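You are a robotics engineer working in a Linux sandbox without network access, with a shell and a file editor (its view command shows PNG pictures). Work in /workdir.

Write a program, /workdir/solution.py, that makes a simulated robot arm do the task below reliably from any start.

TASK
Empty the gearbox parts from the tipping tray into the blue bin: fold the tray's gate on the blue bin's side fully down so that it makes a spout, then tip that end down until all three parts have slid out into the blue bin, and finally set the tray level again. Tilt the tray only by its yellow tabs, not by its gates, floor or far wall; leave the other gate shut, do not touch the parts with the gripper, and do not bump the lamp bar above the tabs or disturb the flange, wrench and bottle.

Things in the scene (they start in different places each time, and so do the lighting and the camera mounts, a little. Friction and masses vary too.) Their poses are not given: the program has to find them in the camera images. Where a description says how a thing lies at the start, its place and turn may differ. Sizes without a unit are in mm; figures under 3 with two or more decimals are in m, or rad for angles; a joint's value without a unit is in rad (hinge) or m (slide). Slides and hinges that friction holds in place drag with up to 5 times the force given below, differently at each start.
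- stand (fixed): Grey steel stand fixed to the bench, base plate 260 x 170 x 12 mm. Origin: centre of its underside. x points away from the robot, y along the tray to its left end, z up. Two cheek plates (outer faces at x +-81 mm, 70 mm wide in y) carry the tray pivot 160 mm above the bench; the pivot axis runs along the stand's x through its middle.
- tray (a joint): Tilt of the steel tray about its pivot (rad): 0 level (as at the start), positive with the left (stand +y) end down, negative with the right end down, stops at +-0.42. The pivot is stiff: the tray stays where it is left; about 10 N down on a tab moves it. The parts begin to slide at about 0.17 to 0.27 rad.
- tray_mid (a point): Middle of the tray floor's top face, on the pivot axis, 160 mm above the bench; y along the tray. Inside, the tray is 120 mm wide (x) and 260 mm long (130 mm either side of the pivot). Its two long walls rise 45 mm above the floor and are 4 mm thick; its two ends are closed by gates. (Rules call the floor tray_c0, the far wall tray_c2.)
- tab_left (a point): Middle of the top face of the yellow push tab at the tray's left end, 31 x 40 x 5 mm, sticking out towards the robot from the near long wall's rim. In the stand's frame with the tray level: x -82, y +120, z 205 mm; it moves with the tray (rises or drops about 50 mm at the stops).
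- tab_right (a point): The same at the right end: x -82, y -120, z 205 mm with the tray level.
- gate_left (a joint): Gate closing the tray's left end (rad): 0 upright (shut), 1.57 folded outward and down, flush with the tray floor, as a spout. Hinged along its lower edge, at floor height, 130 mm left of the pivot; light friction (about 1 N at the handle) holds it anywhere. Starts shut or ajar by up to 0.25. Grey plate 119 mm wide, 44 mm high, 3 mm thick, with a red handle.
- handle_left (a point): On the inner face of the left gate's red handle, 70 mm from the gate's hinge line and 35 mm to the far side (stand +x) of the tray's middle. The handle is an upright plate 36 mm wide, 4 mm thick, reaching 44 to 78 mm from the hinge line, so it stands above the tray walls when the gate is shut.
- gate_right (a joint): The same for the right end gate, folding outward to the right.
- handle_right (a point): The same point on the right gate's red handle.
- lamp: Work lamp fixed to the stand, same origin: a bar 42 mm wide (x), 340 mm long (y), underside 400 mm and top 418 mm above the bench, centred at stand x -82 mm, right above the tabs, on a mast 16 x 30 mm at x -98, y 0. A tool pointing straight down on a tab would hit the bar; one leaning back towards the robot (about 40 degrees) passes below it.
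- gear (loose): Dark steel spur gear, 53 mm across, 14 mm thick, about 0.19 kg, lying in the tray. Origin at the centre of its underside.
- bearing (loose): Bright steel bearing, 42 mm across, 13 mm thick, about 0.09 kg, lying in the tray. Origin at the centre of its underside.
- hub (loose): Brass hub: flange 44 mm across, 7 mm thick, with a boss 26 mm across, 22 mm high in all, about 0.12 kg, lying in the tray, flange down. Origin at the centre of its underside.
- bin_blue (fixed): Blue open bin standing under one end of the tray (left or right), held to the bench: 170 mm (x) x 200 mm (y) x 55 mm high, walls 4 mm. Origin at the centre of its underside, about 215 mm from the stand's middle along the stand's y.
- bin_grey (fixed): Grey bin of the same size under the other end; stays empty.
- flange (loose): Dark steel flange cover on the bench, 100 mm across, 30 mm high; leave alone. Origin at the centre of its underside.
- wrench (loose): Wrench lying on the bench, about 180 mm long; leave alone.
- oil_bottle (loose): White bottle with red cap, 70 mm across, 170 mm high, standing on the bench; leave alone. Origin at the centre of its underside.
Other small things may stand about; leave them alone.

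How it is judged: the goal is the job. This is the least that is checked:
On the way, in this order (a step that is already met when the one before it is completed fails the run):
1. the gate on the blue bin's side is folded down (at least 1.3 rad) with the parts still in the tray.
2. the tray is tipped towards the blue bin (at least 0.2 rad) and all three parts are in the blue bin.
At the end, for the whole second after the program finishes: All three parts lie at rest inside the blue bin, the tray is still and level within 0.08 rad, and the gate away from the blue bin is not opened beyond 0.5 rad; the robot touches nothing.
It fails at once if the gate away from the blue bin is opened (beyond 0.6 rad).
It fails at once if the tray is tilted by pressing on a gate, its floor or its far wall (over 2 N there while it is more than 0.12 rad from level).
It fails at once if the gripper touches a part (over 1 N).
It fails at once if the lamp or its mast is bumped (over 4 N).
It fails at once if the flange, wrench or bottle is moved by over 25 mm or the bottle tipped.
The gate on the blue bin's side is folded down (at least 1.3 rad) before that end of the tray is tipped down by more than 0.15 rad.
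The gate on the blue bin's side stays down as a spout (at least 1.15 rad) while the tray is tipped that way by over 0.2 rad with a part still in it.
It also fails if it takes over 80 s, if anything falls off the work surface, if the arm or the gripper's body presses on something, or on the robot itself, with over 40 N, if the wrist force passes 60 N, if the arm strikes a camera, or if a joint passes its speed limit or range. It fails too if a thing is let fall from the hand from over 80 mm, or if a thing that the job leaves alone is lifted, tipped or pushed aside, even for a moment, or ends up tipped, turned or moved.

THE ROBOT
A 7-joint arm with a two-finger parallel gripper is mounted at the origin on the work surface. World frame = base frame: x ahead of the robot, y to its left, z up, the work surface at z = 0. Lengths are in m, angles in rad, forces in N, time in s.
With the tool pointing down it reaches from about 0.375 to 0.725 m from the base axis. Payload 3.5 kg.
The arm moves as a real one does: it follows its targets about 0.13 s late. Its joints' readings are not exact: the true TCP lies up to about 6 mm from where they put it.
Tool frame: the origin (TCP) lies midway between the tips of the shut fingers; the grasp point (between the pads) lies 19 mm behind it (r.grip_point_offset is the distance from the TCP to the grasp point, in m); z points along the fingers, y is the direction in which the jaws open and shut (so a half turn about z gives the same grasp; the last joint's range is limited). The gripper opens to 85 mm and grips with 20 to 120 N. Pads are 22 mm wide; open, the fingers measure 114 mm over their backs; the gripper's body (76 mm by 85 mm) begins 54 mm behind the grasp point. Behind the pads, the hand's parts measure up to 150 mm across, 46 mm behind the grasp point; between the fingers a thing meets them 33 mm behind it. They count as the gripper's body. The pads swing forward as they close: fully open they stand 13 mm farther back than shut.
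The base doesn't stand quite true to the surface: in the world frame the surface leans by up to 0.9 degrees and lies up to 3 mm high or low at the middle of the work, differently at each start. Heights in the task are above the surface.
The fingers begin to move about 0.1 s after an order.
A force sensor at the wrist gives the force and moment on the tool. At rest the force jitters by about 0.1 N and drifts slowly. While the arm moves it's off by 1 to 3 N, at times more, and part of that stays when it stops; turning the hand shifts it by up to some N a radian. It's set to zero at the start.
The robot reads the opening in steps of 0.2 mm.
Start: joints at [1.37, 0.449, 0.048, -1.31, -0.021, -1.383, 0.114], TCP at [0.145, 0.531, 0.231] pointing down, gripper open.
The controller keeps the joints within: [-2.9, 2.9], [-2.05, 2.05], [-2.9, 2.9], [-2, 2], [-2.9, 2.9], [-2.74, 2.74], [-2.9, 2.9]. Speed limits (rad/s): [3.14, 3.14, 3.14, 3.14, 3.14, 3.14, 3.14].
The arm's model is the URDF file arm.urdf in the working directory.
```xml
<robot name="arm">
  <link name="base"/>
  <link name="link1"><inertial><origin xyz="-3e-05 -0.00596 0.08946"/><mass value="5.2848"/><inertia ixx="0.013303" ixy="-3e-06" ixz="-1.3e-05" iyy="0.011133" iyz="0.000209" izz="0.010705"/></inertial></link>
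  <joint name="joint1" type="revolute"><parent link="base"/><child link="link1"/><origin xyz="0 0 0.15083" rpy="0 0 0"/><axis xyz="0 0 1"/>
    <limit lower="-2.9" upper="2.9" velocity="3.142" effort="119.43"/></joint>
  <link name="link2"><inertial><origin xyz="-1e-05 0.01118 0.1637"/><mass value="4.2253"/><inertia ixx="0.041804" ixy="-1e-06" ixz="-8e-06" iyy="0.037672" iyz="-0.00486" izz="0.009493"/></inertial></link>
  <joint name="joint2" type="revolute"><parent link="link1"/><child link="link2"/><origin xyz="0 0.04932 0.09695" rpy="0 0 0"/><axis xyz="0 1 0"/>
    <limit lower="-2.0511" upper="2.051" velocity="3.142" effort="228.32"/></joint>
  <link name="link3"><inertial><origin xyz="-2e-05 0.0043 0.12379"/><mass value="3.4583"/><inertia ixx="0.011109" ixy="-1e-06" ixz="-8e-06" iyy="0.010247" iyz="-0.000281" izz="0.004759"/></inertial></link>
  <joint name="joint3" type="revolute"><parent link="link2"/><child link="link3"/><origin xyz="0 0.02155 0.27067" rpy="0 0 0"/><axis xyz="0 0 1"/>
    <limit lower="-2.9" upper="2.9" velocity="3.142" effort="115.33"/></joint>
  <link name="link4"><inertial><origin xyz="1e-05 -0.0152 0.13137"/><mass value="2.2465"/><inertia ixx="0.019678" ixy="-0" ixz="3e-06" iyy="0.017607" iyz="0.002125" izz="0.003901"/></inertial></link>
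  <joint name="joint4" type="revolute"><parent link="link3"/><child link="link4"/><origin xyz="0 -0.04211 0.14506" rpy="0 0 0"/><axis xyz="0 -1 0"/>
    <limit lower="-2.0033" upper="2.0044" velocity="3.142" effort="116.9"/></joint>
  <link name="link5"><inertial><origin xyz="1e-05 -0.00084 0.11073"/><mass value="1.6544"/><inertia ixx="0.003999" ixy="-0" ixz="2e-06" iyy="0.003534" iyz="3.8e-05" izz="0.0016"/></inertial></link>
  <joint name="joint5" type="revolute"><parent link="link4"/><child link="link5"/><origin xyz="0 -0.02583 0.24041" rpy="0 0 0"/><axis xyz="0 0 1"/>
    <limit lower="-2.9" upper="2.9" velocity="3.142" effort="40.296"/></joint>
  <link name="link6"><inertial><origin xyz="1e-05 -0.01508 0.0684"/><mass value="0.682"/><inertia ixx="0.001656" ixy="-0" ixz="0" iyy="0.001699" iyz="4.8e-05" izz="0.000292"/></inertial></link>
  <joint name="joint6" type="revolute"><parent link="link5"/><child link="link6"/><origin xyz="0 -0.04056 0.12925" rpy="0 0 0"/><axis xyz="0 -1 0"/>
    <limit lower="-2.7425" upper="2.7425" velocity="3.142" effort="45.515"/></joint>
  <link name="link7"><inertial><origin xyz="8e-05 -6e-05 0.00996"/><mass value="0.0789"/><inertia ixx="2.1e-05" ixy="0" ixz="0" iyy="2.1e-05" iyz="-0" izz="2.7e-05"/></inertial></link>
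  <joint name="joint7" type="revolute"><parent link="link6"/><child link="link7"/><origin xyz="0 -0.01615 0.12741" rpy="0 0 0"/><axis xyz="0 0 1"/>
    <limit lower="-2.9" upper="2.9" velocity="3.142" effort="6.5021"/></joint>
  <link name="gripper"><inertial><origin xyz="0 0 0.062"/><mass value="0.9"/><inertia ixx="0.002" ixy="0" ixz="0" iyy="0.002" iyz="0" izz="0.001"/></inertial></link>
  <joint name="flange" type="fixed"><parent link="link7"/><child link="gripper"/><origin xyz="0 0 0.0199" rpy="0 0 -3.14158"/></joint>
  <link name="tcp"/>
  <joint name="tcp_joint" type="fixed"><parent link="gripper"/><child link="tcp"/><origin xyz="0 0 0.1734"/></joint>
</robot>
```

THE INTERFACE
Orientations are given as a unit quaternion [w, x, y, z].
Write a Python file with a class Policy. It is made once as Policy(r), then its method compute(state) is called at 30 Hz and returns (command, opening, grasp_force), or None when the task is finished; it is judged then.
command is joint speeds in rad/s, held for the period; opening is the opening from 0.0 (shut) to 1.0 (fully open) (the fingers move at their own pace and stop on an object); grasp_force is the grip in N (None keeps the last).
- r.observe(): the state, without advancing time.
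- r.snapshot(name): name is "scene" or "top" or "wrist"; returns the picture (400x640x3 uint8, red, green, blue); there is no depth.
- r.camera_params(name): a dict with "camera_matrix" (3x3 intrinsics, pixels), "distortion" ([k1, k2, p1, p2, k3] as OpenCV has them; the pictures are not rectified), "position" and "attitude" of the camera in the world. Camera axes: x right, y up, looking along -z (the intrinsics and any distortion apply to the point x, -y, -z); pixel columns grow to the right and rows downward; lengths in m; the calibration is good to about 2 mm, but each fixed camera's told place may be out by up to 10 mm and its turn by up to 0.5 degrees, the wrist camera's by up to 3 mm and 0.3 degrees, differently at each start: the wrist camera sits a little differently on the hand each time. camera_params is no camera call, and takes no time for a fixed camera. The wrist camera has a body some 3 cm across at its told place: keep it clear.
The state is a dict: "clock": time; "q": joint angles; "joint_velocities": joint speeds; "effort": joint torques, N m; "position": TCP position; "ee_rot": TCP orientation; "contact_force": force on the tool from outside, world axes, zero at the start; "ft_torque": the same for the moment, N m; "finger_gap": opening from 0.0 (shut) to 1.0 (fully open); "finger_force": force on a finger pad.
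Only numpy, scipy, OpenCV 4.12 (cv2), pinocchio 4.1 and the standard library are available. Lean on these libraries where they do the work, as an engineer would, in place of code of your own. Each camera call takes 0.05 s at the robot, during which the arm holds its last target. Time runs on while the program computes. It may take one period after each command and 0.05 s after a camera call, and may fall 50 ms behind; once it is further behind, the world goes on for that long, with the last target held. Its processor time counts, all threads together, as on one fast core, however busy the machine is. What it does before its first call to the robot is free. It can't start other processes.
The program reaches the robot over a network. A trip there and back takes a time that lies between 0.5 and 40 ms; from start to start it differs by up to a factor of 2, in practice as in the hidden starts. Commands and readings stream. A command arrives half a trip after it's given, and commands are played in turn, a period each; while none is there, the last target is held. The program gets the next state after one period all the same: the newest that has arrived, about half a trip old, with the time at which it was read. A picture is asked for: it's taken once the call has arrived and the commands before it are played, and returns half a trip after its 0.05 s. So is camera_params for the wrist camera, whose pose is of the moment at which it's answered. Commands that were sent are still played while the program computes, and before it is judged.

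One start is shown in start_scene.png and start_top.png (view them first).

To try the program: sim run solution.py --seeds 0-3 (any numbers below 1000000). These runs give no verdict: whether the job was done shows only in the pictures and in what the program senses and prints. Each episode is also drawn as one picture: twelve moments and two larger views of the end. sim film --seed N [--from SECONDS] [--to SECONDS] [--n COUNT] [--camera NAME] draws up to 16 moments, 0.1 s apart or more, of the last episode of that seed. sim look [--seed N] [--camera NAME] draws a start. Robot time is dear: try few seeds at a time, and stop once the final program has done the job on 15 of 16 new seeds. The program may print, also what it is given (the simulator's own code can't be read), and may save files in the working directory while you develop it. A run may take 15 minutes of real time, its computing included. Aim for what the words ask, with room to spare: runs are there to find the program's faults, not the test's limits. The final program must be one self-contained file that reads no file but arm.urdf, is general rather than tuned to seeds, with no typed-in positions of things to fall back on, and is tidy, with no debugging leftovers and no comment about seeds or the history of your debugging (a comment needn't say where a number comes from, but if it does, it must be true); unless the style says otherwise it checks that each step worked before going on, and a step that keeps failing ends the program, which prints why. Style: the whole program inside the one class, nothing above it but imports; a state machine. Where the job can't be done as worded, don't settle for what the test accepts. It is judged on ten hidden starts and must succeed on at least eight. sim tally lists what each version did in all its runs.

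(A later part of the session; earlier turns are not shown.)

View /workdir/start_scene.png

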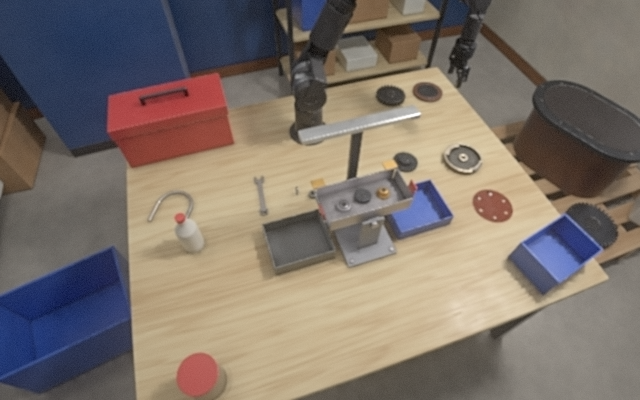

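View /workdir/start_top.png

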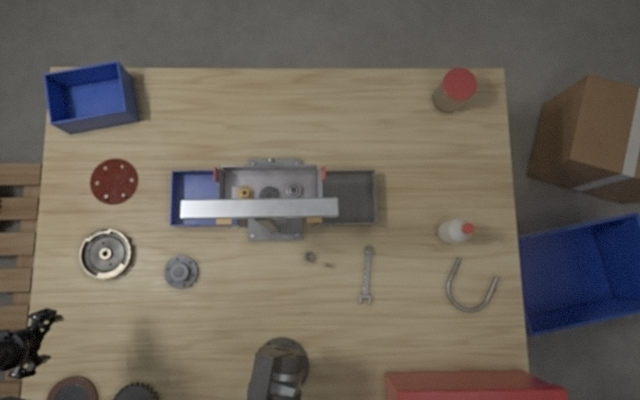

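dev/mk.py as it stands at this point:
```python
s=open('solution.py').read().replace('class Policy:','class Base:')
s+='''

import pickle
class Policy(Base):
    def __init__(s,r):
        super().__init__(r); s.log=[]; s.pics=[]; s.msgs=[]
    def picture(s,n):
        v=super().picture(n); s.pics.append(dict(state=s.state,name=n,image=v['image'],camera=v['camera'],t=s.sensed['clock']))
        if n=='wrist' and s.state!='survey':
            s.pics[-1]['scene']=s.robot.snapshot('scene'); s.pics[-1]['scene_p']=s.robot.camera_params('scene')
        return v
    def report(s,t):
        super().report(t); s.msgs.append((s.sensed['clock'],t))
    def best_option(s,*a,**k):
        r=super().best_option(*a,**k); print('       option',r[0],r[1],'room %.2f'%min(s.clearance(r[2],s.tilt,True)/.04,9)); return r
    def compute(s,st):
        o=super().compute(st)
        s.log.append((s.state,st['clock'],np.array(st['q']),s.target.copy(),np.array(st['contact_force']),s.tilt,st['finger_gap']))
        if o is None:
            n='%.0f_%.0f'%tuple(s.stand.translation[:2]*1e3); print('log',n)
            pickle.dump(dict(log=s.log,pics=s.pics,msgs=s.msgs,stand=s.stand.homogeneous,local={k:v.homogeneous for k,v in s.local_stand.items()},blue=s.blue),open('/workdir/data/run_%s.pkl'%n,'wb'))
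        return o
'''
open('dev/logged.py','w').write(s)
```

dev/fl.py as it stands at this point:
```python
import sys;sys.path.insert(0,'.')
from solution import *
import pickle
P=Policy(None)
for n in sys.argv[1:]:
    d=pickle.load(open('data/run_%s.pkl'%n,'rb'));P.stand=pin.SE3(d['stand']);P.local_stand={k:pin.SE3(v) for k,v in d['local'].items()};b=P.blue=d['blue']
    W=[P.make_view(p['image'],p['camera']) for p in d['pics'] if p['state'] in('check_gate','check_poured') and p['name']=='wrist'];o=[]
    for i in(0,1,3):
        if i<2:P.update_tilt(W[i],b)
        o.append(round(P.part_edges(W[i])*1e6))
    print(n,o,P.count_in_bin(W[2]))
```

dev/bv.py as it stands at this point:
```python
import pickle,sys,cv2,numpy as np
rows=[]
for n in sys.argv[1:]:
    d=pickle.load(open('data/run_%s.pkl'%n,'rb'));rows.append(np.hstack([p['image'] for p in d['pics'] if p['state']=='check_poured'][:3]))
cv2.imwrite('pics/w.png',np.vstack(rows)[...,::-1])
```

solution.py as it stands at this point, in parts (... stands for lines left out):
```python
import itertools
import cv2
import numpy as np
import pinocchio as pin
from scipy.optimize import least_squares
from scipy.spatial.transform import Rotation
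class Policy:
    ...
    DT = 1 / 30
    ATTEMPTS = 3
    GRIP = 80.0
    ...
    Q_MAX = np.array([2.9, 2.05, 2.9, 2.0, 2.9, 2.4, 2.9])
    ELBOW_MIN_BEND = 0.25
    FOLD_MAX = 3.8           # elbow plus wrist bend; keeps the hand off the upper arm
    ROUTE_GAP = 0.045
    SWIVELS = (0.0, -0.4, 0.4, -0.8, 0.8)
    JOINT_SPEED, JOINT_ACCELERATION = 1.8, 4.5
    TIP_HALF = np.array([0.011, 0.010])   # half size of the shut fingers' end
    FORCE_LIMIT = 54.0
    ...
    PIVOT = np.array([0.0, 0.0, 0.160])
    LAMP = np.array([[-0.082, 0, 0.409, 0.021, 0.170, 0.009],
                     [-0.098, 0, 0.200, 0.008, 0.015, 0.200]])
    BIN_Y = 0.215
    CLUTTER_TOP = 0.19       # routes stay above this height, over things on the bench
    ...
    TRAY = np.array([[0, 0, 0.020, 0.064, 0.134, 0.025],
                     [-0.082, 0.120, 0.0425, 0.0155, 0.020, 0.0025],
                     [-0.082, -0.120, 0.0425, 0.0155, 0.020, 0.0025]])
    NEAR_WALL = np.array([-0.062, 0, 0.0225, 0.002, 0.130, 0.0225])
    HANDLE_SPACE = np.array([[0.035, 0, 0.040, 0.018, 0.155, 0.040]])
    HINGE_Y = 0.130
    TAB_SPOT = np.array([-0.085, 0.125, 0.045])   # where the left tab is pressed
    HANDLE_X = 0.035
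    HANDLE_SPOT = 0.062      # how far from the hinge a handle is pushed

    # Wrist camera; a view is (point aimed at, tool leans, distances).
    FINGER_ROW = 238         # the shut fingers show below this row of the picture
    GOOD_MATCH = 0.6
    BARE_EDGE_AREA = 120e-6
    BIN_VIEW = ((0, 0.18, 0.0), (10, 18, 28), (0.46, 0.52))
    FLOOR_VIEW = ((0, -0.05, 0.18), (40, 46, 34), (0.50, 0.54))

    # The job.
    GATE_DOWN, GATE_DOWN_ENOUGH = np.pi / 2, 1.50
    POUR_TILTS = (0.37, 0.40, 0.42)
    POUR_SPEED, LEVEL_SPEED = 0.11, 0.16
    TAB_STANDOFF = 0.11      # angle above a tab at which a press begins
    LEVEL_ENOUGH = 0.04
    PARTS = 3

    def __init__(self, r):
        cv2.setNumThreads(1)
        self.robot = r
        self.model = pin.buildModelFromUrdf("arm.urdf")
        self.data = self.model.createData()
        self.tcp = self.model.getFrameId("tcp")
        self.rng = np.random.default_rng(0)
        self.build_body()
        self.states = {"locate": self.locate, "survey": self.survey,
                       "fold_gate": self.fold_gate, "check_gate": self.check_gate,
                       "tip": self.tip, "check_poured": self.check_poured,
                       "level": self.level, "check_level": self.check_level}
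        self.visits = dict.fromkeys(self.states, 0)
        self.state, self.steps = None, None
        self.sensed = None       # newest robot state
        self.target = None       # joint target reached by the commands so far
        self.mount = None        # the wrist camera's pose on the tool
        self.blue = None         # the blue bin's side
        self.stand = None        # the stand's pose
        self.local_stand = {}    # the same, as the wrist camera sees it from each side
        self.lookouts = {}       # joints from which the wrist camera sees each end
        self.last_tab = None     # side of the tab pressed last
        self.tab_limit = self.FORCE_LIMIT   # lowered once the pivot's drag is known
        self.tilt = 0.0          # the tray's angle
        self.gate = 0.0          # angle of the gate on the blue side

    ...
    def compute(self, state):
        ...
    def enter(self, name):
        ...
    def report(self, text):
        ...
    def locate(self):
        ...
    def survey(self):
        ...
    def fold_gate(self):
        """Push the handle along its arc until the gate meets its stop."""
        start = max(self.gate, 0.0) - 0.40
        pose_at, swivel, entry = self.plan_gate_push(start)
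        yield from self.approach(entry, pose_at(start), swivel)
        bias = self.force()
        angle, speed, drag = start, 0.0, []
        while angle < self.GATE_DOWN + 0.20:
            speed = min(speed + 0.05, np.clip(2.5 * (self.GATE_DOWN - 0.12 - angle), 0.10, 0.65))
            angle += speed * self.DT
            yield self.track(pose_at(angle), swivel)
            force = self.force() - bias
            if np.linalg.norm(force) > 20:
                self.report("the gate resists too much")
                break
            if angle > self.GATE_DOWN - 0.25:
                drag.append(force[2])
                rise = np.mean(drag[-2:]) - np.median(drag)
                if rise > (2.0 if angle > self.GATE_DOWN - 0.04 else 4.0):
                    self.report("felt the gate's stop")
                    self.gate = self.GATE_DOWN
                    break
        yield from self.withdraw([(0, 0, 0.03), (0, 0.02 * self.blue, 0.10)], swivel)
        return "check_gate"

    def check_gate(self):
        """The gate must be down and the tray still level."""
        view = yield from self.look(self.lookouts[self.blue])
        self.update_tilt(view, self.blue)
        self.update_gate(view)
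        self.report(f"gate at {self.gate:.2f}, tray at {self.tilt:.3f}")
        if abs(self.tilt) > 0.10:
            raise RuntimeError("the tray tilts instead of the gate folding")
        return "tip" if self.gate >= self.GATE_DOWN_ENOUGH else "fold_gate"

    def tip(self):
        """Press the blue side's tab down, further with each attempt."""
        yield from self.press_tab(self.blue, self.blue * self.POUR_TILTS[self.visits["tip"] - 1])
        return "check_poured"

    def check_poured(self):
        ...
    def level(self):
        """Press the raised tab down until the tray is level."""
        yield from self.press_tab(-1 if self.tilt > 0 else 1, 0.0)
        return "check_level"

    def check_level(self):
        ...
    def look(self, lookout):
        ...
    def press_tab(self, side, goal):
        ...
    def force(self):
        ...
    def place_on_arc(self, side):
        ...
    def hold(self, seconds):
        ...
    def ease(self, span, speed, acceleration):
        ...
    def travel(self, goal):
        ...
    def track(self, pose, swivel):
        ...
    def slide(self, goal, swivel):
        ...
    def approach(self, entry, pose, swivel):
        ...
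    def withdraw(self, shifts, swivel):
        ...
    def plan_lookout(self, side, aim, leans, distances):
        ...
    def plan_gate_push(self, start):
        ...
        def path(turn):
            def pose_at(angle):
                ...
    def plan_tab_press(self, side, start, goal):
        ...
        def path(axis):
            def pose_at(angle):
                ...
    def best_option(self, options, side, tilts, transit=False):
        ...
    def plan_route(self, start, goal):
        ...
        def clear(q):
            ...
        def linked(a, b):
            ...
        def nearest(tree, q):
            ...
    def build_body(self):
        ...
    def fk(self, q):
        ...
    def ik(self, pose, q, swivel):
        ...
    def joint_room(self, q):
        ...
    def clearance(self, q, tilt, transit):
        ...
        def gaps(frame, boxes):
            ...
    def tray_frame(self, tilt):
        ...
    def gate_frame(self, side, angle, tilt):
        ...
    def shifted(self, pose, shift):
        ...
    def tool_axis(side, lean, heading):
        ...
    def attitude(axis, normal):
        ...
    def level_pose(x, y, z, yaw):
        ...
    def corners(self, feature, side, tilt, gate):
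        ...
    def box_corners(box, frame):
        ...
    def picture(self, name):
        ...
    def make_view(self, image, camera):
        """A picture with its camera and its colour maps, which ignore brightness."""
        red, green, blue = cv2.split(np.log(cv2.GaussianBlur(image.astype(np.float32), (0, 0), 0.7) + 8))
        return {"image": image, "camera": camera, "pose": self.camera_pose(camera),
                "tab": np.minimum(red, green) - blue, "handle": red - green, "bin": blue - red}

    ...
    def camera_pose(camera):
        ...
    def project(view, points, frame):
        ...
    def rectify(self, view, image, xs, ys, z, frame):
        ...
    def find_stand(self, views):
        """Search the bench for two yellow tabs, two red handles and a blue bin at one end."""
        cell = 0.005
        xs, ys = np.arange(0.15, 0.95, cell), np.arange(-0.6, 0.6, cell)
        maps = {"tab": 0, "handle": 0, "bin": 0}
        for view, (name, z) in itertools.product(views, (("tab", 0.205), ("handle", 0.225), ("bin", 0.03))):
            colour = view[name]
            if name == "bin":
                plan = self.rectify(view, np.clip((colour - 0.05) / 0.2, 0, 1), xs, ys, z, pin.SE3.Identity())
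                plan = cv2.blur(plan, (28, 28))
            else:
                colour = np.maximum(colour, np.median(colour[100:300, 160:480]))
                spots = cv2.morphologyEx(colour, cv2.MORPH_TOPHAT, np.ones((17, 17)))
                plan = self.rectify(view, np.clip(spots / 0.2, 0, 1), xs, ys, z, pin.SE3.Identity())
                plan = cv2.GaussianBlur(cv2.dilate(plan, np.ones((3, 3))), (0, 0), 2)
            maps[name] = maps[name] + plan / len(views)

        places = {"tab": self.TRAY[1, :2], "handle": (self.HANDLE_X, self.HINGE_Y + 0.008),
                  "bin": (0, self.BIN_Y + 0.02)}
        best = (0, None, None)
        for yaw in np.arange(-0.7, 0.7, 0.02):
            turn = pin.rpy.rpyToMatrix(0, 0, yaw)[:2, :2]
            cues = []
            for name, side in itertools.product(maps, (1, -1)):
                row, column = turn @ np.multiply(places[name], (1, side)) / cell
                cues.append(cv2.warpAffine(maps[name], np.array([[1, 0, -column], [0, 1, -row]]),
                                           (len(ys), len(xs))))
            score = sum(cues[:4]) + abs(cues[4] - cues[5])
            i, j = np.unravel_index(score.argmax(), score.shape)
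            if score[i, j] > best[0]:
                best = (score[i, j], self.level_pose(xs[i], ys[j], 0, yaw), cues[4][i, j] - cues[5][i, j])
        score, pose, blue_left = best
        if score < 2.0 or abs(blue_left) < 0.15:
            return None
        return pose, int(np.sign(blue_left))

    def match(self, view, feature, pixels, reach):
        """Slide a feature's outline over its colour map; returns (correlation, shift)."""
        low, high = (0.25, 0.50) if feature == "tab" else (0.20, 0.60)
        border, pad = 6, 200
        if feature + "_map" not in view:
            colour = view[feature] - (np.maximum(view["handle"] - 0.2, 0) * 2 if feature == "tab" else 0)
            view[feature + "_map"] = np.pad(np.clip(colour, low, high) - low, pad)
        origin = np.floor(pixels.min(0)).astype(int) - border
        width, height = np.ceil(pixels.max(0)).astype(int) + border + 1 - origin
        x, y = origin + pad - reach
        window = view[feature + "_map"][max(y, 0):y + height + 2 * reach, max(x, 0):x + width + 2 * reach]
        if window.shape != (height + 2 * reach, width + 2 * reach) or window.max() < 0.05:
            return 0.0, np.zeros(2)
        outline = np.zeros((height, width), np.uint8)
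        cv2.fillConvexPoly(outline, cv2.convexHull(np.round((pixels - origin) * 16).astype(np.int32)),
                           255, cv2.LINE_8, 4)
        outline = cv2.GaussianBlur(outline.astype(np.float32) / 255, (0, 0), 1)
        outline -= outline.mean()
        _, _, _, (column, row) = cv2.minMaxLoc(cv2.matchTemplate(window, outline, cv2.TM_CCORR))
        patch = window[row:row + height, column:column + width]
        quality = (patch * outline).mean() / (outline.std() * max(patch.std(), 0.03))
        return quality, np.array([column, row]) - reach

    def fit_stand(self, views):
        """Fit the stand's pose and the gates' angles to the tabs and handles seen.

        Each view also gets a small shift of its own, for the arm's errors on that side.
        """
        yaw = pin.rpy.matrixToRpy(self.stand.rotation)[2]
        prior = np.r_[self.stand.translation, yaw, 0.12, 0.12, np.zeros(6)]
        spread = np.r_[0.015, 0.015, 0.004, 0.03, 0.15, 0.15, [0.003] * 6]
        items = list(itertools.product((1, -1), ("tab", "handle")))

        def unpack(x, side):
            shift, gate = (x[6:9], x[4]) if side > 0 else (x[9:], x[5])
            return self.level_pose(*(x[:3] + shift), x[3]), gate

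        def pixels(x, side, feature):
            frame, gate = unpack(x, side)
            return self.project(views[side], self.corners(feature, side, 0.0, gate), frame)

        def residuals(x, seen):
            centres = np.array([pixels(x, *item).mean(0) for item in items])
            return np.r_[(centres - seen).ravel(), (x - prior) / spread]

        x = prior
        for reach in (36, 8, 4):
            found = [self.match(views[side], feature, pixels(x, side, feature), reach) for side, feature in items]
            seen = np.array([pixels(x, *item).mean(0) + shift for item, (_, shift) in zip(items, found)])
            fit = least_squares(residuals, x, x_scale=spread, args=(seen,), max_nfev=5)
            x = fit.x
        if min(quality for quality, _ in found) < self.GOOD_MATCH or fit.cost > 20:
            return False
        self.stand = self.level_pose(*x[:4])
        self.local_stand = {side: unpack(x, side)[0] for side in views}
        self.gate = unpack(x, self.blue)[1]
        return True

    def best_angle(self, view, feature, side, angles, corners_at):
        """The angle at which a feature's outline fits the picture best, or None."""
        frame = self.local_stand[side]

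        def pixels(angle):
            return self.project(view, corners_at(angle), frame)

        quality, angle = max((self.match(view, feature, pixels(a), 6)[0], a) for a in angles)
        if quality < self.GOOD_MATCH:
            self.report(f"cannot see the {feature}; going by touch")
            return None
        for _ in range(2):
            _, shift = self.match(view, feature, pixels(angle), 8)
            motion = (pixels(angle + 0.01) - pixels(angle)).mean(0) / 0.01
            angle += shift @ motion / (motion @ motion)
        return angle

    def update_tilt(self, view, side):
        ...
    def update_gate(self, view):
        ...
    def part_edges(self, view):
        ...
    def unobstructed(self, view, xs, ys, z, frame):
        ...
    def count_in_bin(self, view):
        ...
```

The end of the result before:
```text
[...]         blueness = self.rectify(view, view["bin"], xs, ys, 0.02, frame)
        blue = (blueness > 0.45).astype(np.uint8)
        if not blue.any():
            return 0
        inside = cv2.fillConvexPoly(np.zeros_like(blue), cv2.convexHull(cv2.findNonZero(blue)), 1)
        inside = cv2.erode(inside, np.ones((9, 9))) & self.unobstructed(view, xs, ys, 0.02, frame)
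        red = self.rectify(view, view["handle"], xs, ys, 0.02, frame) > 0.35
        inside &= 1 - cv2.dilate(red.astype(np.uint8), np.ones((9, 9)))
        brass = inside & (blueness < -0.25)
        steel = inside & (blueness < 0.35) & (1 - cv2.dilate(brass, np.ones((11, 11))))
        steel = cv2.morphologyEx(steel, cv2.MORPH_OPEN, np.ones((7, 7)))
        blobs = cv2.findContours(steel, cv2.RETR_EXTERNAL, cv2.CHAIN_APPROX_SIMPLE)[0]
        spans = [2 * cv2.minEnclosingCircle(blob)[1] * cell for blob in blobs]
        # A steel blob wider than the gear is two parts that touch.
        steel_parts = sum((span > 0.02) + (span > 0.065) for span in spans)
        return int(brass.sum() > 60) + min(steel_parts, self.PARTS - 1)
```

```bash
cd /workdir; sim run solution.py --seeds 100-105
```

```text
seed 100: ran (47.37 s, 0.48 s of it while the program computed)
  peaks (forces smoothed over 0.04 s; joint_speed as a share of its limit): {'wrist_N': 12.92, 'joint_speed': 0.59}
  printed:
      0.0 s  the blue bin is on the left
      7.9 s  stand at [ 0.565 -0.088  0.001], gate 0.17
     16.0 s  felt the gate's stop
     18.4 s  gate at 1.61, tray at 0.002
     26.9 s  pressed the tab with up to 9 N
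     32.2 s  tray at 0.375 and bare, 2 of 3 parts made out in the bin
     42.6 s  pressed the tab with up to 14 N
     46.0 s  tray at -0.002
seed 101: ran (47.08 s, 0.55 s of it while the program computed)
  peaks (forces smoothed over 0.04 s; joint_speed as a share of its limit): {'wrist_N': 10.18, 'joint_speed': 0.6}
  printed:
      0.0 s  the blue bin is on the right
      6.8 s  stand at [ 0.517 -0.001  0.001], gate 0.08
     15.8 s  felt the gate's stop
     18.4 s  gate at 1.52, tray at -0.002
     27.3 s  pressed the tab with up to 11 N
     33.3 s  tray at -0.364 and bare, 3 of 3 parts made out in the bin
     43.2 s  pressed the tab with up to 10 N
     45.6 s  tray at -0.031
seed 102: ran (26.13 s, 0.48 s of it while the program computed)
  peaks (forces smoothed over 0.04 s; joint_speed as a share of its limit): {'wrist_N': 3.47, 'joint_speed': 0.65}
  printed:
      0.0 s  the blue bin is on the right
      6.2 s  the tabs and handles were not all seen clearly
     15.8 s  the tabs and handles were not all seen clearly
     24.7 s  the tabs and handles were not all seen clearly
    Stopped in state 'survey': 'survey' did not work in 3 attempts
seed 103: ran (48.19 s, 0.62 s of it while the program computed)
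  peaks (forces smoothed over 0.04 s; joint_speed as a share of its limit): {'wrist_N': 11.28, 'joint_speed': 0.65}
  printed:
      0.0 s  the blue bin is on the left
      9.1 s  stand at [ 0.524 -0.118  0.   ], gate 0.00
     17.4 s  felt the gate's stop
     19.9 s  gate at 1.57, tray at -0.003
     28.1 s  pressed the tab with up to 10 N
     33.1 s  tray at 0.376 and bare, 3 of 3 parts made out in the bin
     43.5 s  pressed the tab with up to 11 N
     46.8 s  tray at -0.001
seed 104: ran (50.26 s, 0.53 s of it while the program computed)
  peaks (forces smoothed over 0.04 s; joint_speed as a share of its limit): {'wrist_N': 11.34, 'joint_speed': 0.59}
  printed:
      0.0 s  the blue bin is on the left
      8.8 s  stand at [ 0.558 -0.013  0.001], gate 0.06
     17.9 s  felt the gate's stop
     20.6 s  gate at 1.70, tray at -0.000
     29.5 s  pressed the tab with up to 11 N
     36.2 s  tray at 0.411 and bare, 3 of 3 parts made out in the bin
     46.3 s  pressed the tab with up to 11 N
     48.9 s  tray at -0.023
seed 105: ran (46.98 s, 0.36 s of it while the program computed)
  peaks (forces smoothed over 0.04 s; joint_speed as a share of its limit): {'wrist_N': 10.83, 'joint_speed': 0.58}
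  printed:
      0.0 s  the blue bin is on the right
      6.7 s  stand at [ 0.537 -0.025  0.004], gate 0.10
     15.8 s  felt the gate's stop
     18.8 s  gate at 1.61, tray at -0.001
     27.7 s  pressed the tab with up to 11 N
     33.5 s  tray at -0.390 and bare, 3 of 3 parts made out in the bin
     43.1 s  pressed the tab with up to 11 N
     45.6 s  tray at -0.005
seed 100 drawn, picture: /workdir/pics/film_24_100.png
seed 101 drawn, picture: /workdir/pics/film_24_101.png
seed 102 drawn, picture: /workdir/pics/film_24_102.png
seed 103 drawn, picture: /workdir/pics/film_24_103.png
seed 104 drawn, picture: /workdir/pics/film_24_104.png
seed 105 drawn, picture: /workdir/pics/film_24_105.png
6 run
```

```bash
cd /workdir; cat > dev/ends.py <<'E'
import sys,glob,cv2,numpy as np,os
T=[]
for s in sys.argv[1:]:
    im=cv2.imread(max(glob.glob('pics/film_*_%s.png'%s),key=os.path.getmtime));t=cv2.resize(im[675+60:675+400,600+40:600+520],None,fx=1.3,fy=1.3,interpolation=cv2.INTER_CUBIC)
    t=(255*(t/255)**.75).astype(np.uint8);cv2.putText(t,s,(5,25),0,.9,(0,255,255),2);T.append(t)
while len(T)%3:T.append(T[0]*0)
cv2.imwrite('pics/ends.png',np.vstack([np.hstack(T[i:i+3]) for i in range(0,len(T),3)]))
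E
python3 dev/ends.py 100 101 103 104 105; python3 dev/mk.py; sim run dev/logged.py --seeds 102 | tail -12
```

View /workdir/pics/ends.png

```text
           option 1 0.0 room 1.39
      6.1 s  the tabs and handles were not all seen clearly
           option 0 0.0 room 1.88
           option 0 0.0 room 1.83
     15.7 s  the tabs and handles were not all seen clearly
           option 2 0.0 room 1.54
           option 2 0.0 room 1.49
     24.6 s  the tabs and handles were not all seen clearly
    Stopped in state 'survey': 'survey' did not work in 3 attempts
    log 520_30
seed 102 drawn, picture: /workdir/pics/film_25_102.png
1 run
```

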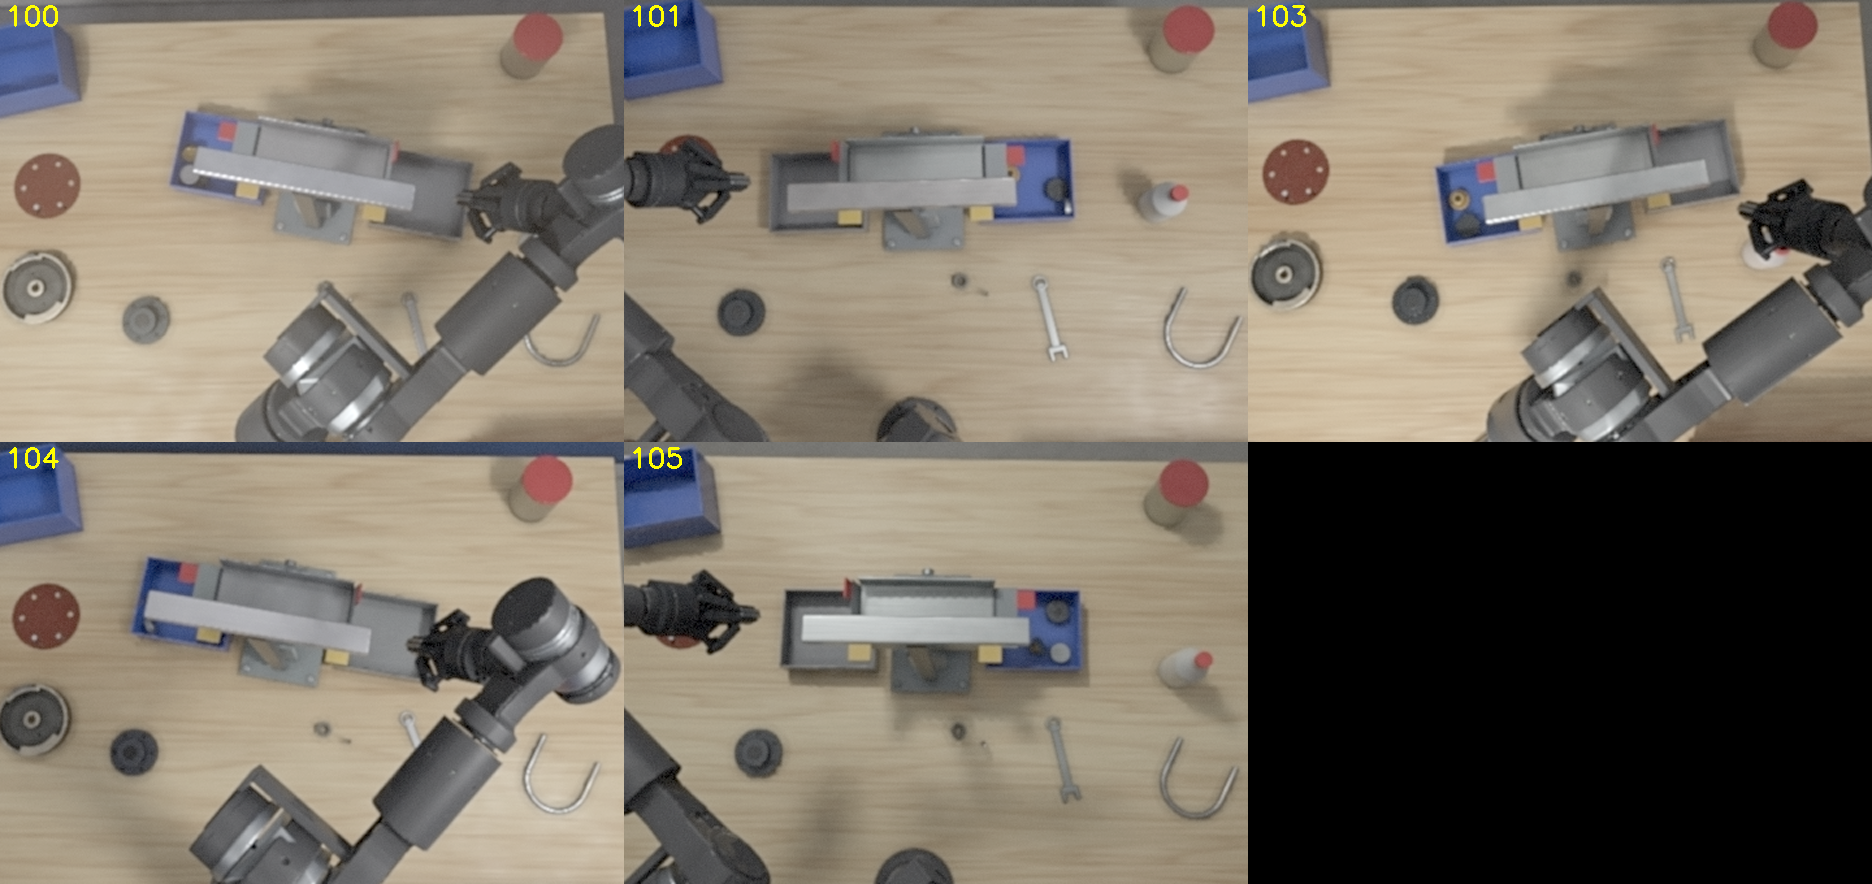

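```bash
cd /workdir; cat > dev/s1.py <<'E'
import sys;sys.path.insert(0,'.')
import re,pickle
src=open('solution.py').read().replace("        if min(quality for quality, _ in found)","        print(x.round(3),np.round([q for q,_ in found],2),fit.fun[:8].round(1),fit.cost);self.px=[(i[0],pixels(x,*i),pixels(prior,*i)) for i in items]\n        if min(quality for quality, _ in found)")
exec(src);np.set_printoptions(suppress=True,linewidth=200)
P=Policy(None);rows=[]
for n in sys.argv[1:]:
  d=pickle.load(open('data/run_%s.pkl'%n,'rb'));V=[P.make_view(p['image'],p['camera']) for p in d['pics'] if p['state'] in('locate','survey')]
  for k in range(2,len(V),2):
    P.stand,b=P.find_stand(V[:2]);P.blue=b;vs={-b:V[k],b:V[k+1]};print(n,P.fit_stand(vs));row=[]
    for s in vs:
        im=vs[s]['image'].copy()
        for s2,a,p in P.px:
            if s2==s: cv2.polylines(im,[cv2.convexHull(a.astype(np.int32))],1,(0,255,0));cv2.polylines(im,[cv2.convexHull(p.astype(np.int32))],1,(0,255,255))
        row+=[im[:300,100:540,::-1],cv2.applyColorMap(np.clip(vs[s]['tab'][:300,100:540]*300,0,255).astype(np.uint8),cv2.COLORMAP_TURBO)]
    rows.append(np.hstack(row))
cv2.imwrite('pics/w.png',np.vstack(rows))
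E
python3 dev/s1.py 520_30
```

View /workdir/pics/w.png

```text
[ 0.52   0.023 -0.001 -0.089  0.025  0.049  0.    -0.     0.001 -0.     0.    -0.001] [0.23 0.85 0.96 0.97] [ 0.   0.  -0.  -0.1  0.2  0.  -0.2  0. ] 0.5991098002379112
520_30 False
[ 0.521  0.023 -0.001 -0.087  0.023  0.047  0.    -0.001  0.    -0.     0.001 -0.001] [0.37 0.86 0.95 0.98] [-0.2 -0.1  0.2  0.   0.2 -0.1 -0.3  0.1] 0.8282224979748867
520_30 False
[ 0.52   0.023  0.001 -0.093  0.039  0.05   0.     0.001  0.001 -0.    -0.001 -0.001] [0.2  0.82 0.93 0.96] [ 0.4  0.2 -0.4 -0.3  0.1  0.1 -0.1 -0. ] 0.9503516536449395
520_30 False
```

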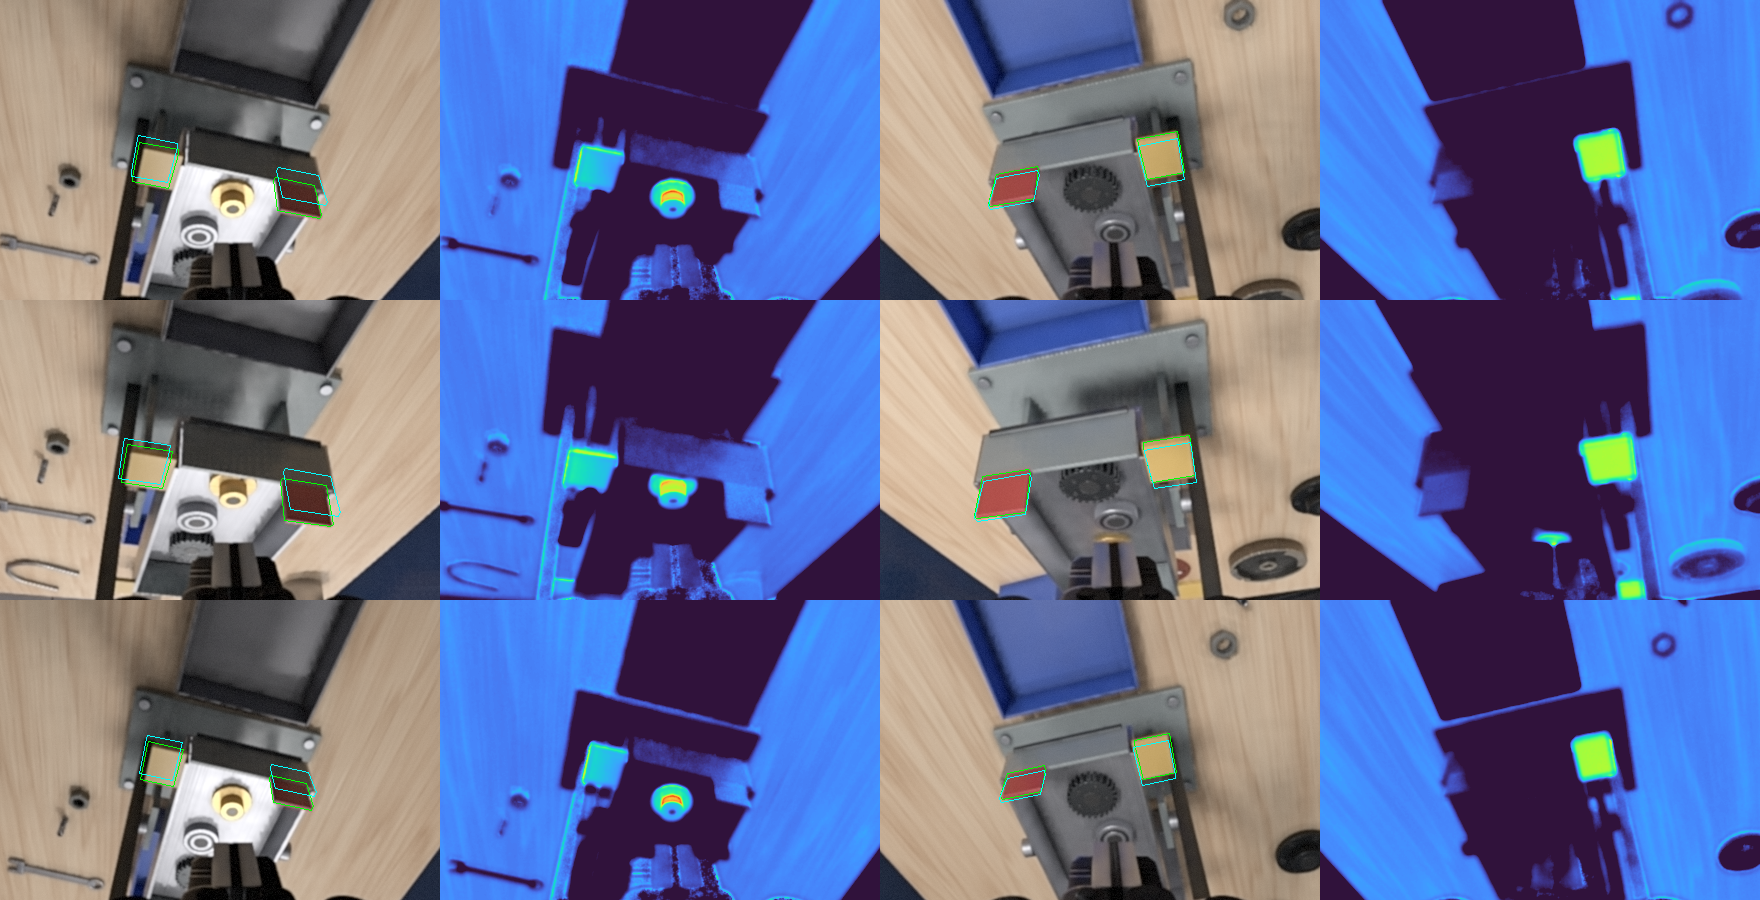

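```bash
cd /workdir; python3 - <<'E'
s=open('solution.py').read()
def rep(a,b):
    global s
    assert s.count(a)==1,a
    s=s.replace(a,b)
a=s.index('    def match(');b=s.index('    def fit_stand')
s=s[:a]+'''    def match(self, view, feature, pixels, reach):
        """Slide a feature's outline over its colour map; returns (correlation, shift).

        Glare pales the colours, so the map is cut at several levels and the best one counts.
        """
        border = 6
        origin = np.floor(pixels.min(0)).astype(int) - border
        size = np.ceil(pixels.max(0)).astype(int) + border + 1 - origin
        outline = np.zeros(size[::-1], np.uint8)
        cv2.fillConvexPoly(outline, cv2.convexHull(np.round((pixels - origin) * 16).astype(np.int32)),
                           255, cv2.LINE_8, 4)
        outline = cv2.GaussianBlur(outline.astype(np.float32) / 255, (0, 0), 1)
        outline -= outline.mean()
        crop = np.c_[np.eye(2), reach - origin]
        window = cv2.warpAffine(view[feature], crop, tuple(size + 2 * reach), flags=cv2.INTER_NEAREST)
        shifts = np.dstack(np.meshgrid(*[np.arange(-reach, reach + 1)] * 2))
        far_penalty = (shifts ** 2).sum(2) / 90 ** 2
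        best = (0.0, np.zeros(2))
        for level in self.COLOUR_LEVELS:
            mask = np.clip((window - level) / 0.08, 0, 1)
            overlap = cv2.matchTemplate(mask, outline, cv2.TM_CCORR) / (outline ** 2).sum()
            row, column = np.unravel_index((overlap - far_penalty).argmax(), overlap.shape)
            patch = mask[row:row + size[1], column:column + size[0]]
            quality = overlap[row, column] * outline.std() / max(patch.std(), 0.3)
            if quality > best[0]:
                best = (quality, shifts[row, column])
        return best

'''+s[b:]
rep("    GOOD_MATCH = 0.6\n","    COLOUR_LEVELS = (0.04, 0.10, 0.16, 0.22, 0.30)\n    GOOD_MATCH = 0.6\n")
rep('''    GATE_DOWN, GATE_DOWN_ENOUGH = np.pi / 2, 1.50
''','''    GATE_DOWN = np.pi / 2
''')
rep('''        view = yield from self.look(self.lookouts[self.blue])
        self.update_tilt(view, self.blue)
        self.update_gate(view)
''','''        # The camera reads a folded gate only to about 0.1 rad; the felt stop is finer evidence.
        enough = self.GATE_DOWN - (0.17 if self.gate_stop_felt else 0.02)
        view = yield from self.look(self.lookouts[self.blue])
        self.update_tilt(view, self.blue)
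        self.update_gate(view)
''')
rep("self.gate >= self.GATE_DOWN_ENOUGH","self.gate >= enough")
rep("                    self.gate = self.GATE_DOWN\n","                    self.gate, self.gate_stop_felt = self.GATE_DOWN, True\n")
rep("        angle, speed, drag = start, 0.0, []\n","        angle, speed, drag, self.gate_stop_felt = start, 0.0, [], False\n")
rep("blue side\n\n    # ---","blue side\n        self.gate_stop_felt = False\n\n    # ---")
rep("(0, 0), 0.7) + 8))","(0, 0), 0.7) + 15))")
open('solution.py','w').write(s)
E
cat > dev/s2.py <<'E'
import sys;sys.path.insert(0,'.')
import re,pickle,glob,time
src=open('solution.py').read().replace("        if min(quality for quality, _ in found)","        self.q_=np.round([q for q,_ in found],2),round(fit.cost,1)\n        if min(quality for quality, _ in found)").replace("        if quality < self.GOOD_MATCH:","        self.qa=quality\n        if quality < self.GOOD_MATCH:").replace("        score, pose, blue_left = best\n","        score, pose, blue_left = best;self.sc=np.round([score,blue_left],2)\n")
exec(src);np.set_printoptions(suppress=True,linewidth=220,precision=3)
P=Policy(None);P.sensed={'clock':0}
def glare(p,f,amt):
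    im=p['image'].astype(np.float32)
    if amt and p['name']=='wrist':
        y=np.log((np.minimum(im[...,0],im[...,1])+8)/(im[...,2]+8));m=cv2.GaussianBlur((y>.33).astype(np.float32),(0,0),1)[...,None]*amt;im=im*(1-m)+m*235
    return im.astype(np.uint8)
for amt in(0,.6):
  for f in sorted(glob.glob('data/run_*')):
    d=pickle.load(open(f,'rb'));V=[(p['state'],P.make_view(glare(p,f,amt),p['camera'])) for p in d['pics']]
    P.stand,b=P.find_stand([V[0][1],V[1][1]]);P.blue=b;t=time.time();ok=P.fit_stand({-b:V[2][1],b:V[3][1]});t=time.time()-t;o=[]
    seen=set()
    for st,v in V[4:]:
        if st in seen or st=='survey' or not ok: continue
        seen.add(st);P.update_tilt(v,-b if st=='check_level' else b);o.append('%.3f(%.2f)'%(P.tilt,P.qa))
        if st=='check_gate':P.update_gate(v);o.append('g%.2f(%.2f)'%(P.gate,P.qa))
        if st=='check_poured':o.append('e%.0f'%(P.part_edges(v)*1e6))
    print(f[9:-4],P.sc,ok,*P.q_,(P.stand.translation-d['stand'][:3,3])*1e3,'%.2fs'%t,*o)
for f in sorted(glob.glob('data/cap*')):
    d=pickle.load(open(f,'rb'));r=P.find_stand([P.make_view(d[n],d[n+'_p']) for n in('top','scene')]);print(P.sc,end='')
E
python3 dev/s2.py; echo; python3 dev/fl.py 520_-67 592_31 643_-38
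```

```text
515_-2 [ 3.2  -0.98] True [0.96 0.98 0.96 0.98] 3.2 [ 0.34  -0.001 -0.174] 0.20s -0.002(0.96) g1.59(0.97) -0.388(0.96) e0 -0.020(0.96)
520_-67 [ 3.49 -0.89] True [0.94 0.97 0.97 0.98] 3.2 [ 0.317 -0.357  0.397] 0.20s -0.002(0.98) g1.61(0.98) -0.385(0.96) e0 -0.013(0.95)
520_30 [ 3.72 -0.98] True [0.91 0.94 0.96 0.98] 1.1 [ 0.605 -7.261 -0.601] 0.21s
579_115 [ 3.59 -1.  ] True [0.96 0.98 0.97 0.98] 1.7 [-0.391  0.157  0.284] 0.20s -0.000(0.97) g1.72(0.96) -0.400(0.97) e0 -0.010(0.96)
592_31 [3.52 0.42] True [0.98 0.98 0.93 0.97] 1.0 [0.056 0.557 0.138] 0.20s 0.006(0.98) g1.65(0.98) 0.373(0.98) e0 -0.011(0.94)
612_83 [ 3.92 -0.98] True [0.96 0.97 0.97 0.97] 2.1 [ 0.405  0.325 -0.384] 0.20s -0.000(0.98) g1.58(0.97) -0.126(0.98) e1399 -0.011(0.96)
643_-38 [3.55 0.63] True [0.97 0.98 0.97 0.98] 1.1 [ 0.307 -0.681 -0.051] 0.20s 0.001(0.98) g1.67(0.97) 0.376(0.97) e0 0.015(0.97)
515_-2 [ 3.2  -0.98] True [0.79 0.98 0.75 0.98] 5.0 [ 1.669 -1.416 -2.78 ] 0.21s 0.002(0.74) g1.57(0.97) -0.376(0.88) e0 -0.019(0.78)
520_-67 [ 3.49 -0.89] True [0.68 0.98 0.69 0.99] 5.1 [ 1.822 -1.189 -2.437] 0.22s 0.005(0.71) g1.63(0.98) -0.358(0.87) e0 -0.011(0.70)
520_30 [ 3.72 -0.98] True [0.91 0.95 0.76 0.97] 3.1 [ 2.382 -8.769 -3.331] 0.21s
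579_115 [ 3.59 -1.  ] True [0.7  0.98 0.67 0.98] 6.1 [ 2.436 -1.057 -3.395] 0.21s 0.003(0.66) g1.69(0.96) -0.370(0.81) e0 -0.012(0.71)
592_31 [3.52 0.42] True [0.87 0.98 0.76 0.97] 2.4 [ 1.258  0.906 -2.291] 0.21s 0.006(0.88) g1.65(0.98) 0.368(0.90) e0 -0.004(0.77)
612_83 [ 3.92 -0.98] True [0.8  0.98 0.79 0.97] 1.8 [ 1.784  0.496 -1.793] 0.23s -0.005(0.81) g1.56(0.97) -0.118(0.89) e1434 -0.010(0.79)
643_-38 [3.55 0.63] True [0.77 0.98 0.78 0.98] 1.5 [ 1.116 -1.17  -1.47 ] 0.20s -0.004(0.79) g1.68(0.97) 0.371(0.91) e0 0.019(0.79)
[ 3.87 -0.95][ 4.13 -0.93][ 3.59 -1.  ][ 3.2  -0.98][ 3.49 -0.89][3.52 0.42][3.55 0.63][ 3.92 -0.98]
520_-67 [766, 0, 0] 3
592_31 [1246, 0, 0] 3
643_-38 [1106, 0, 0] 3
```

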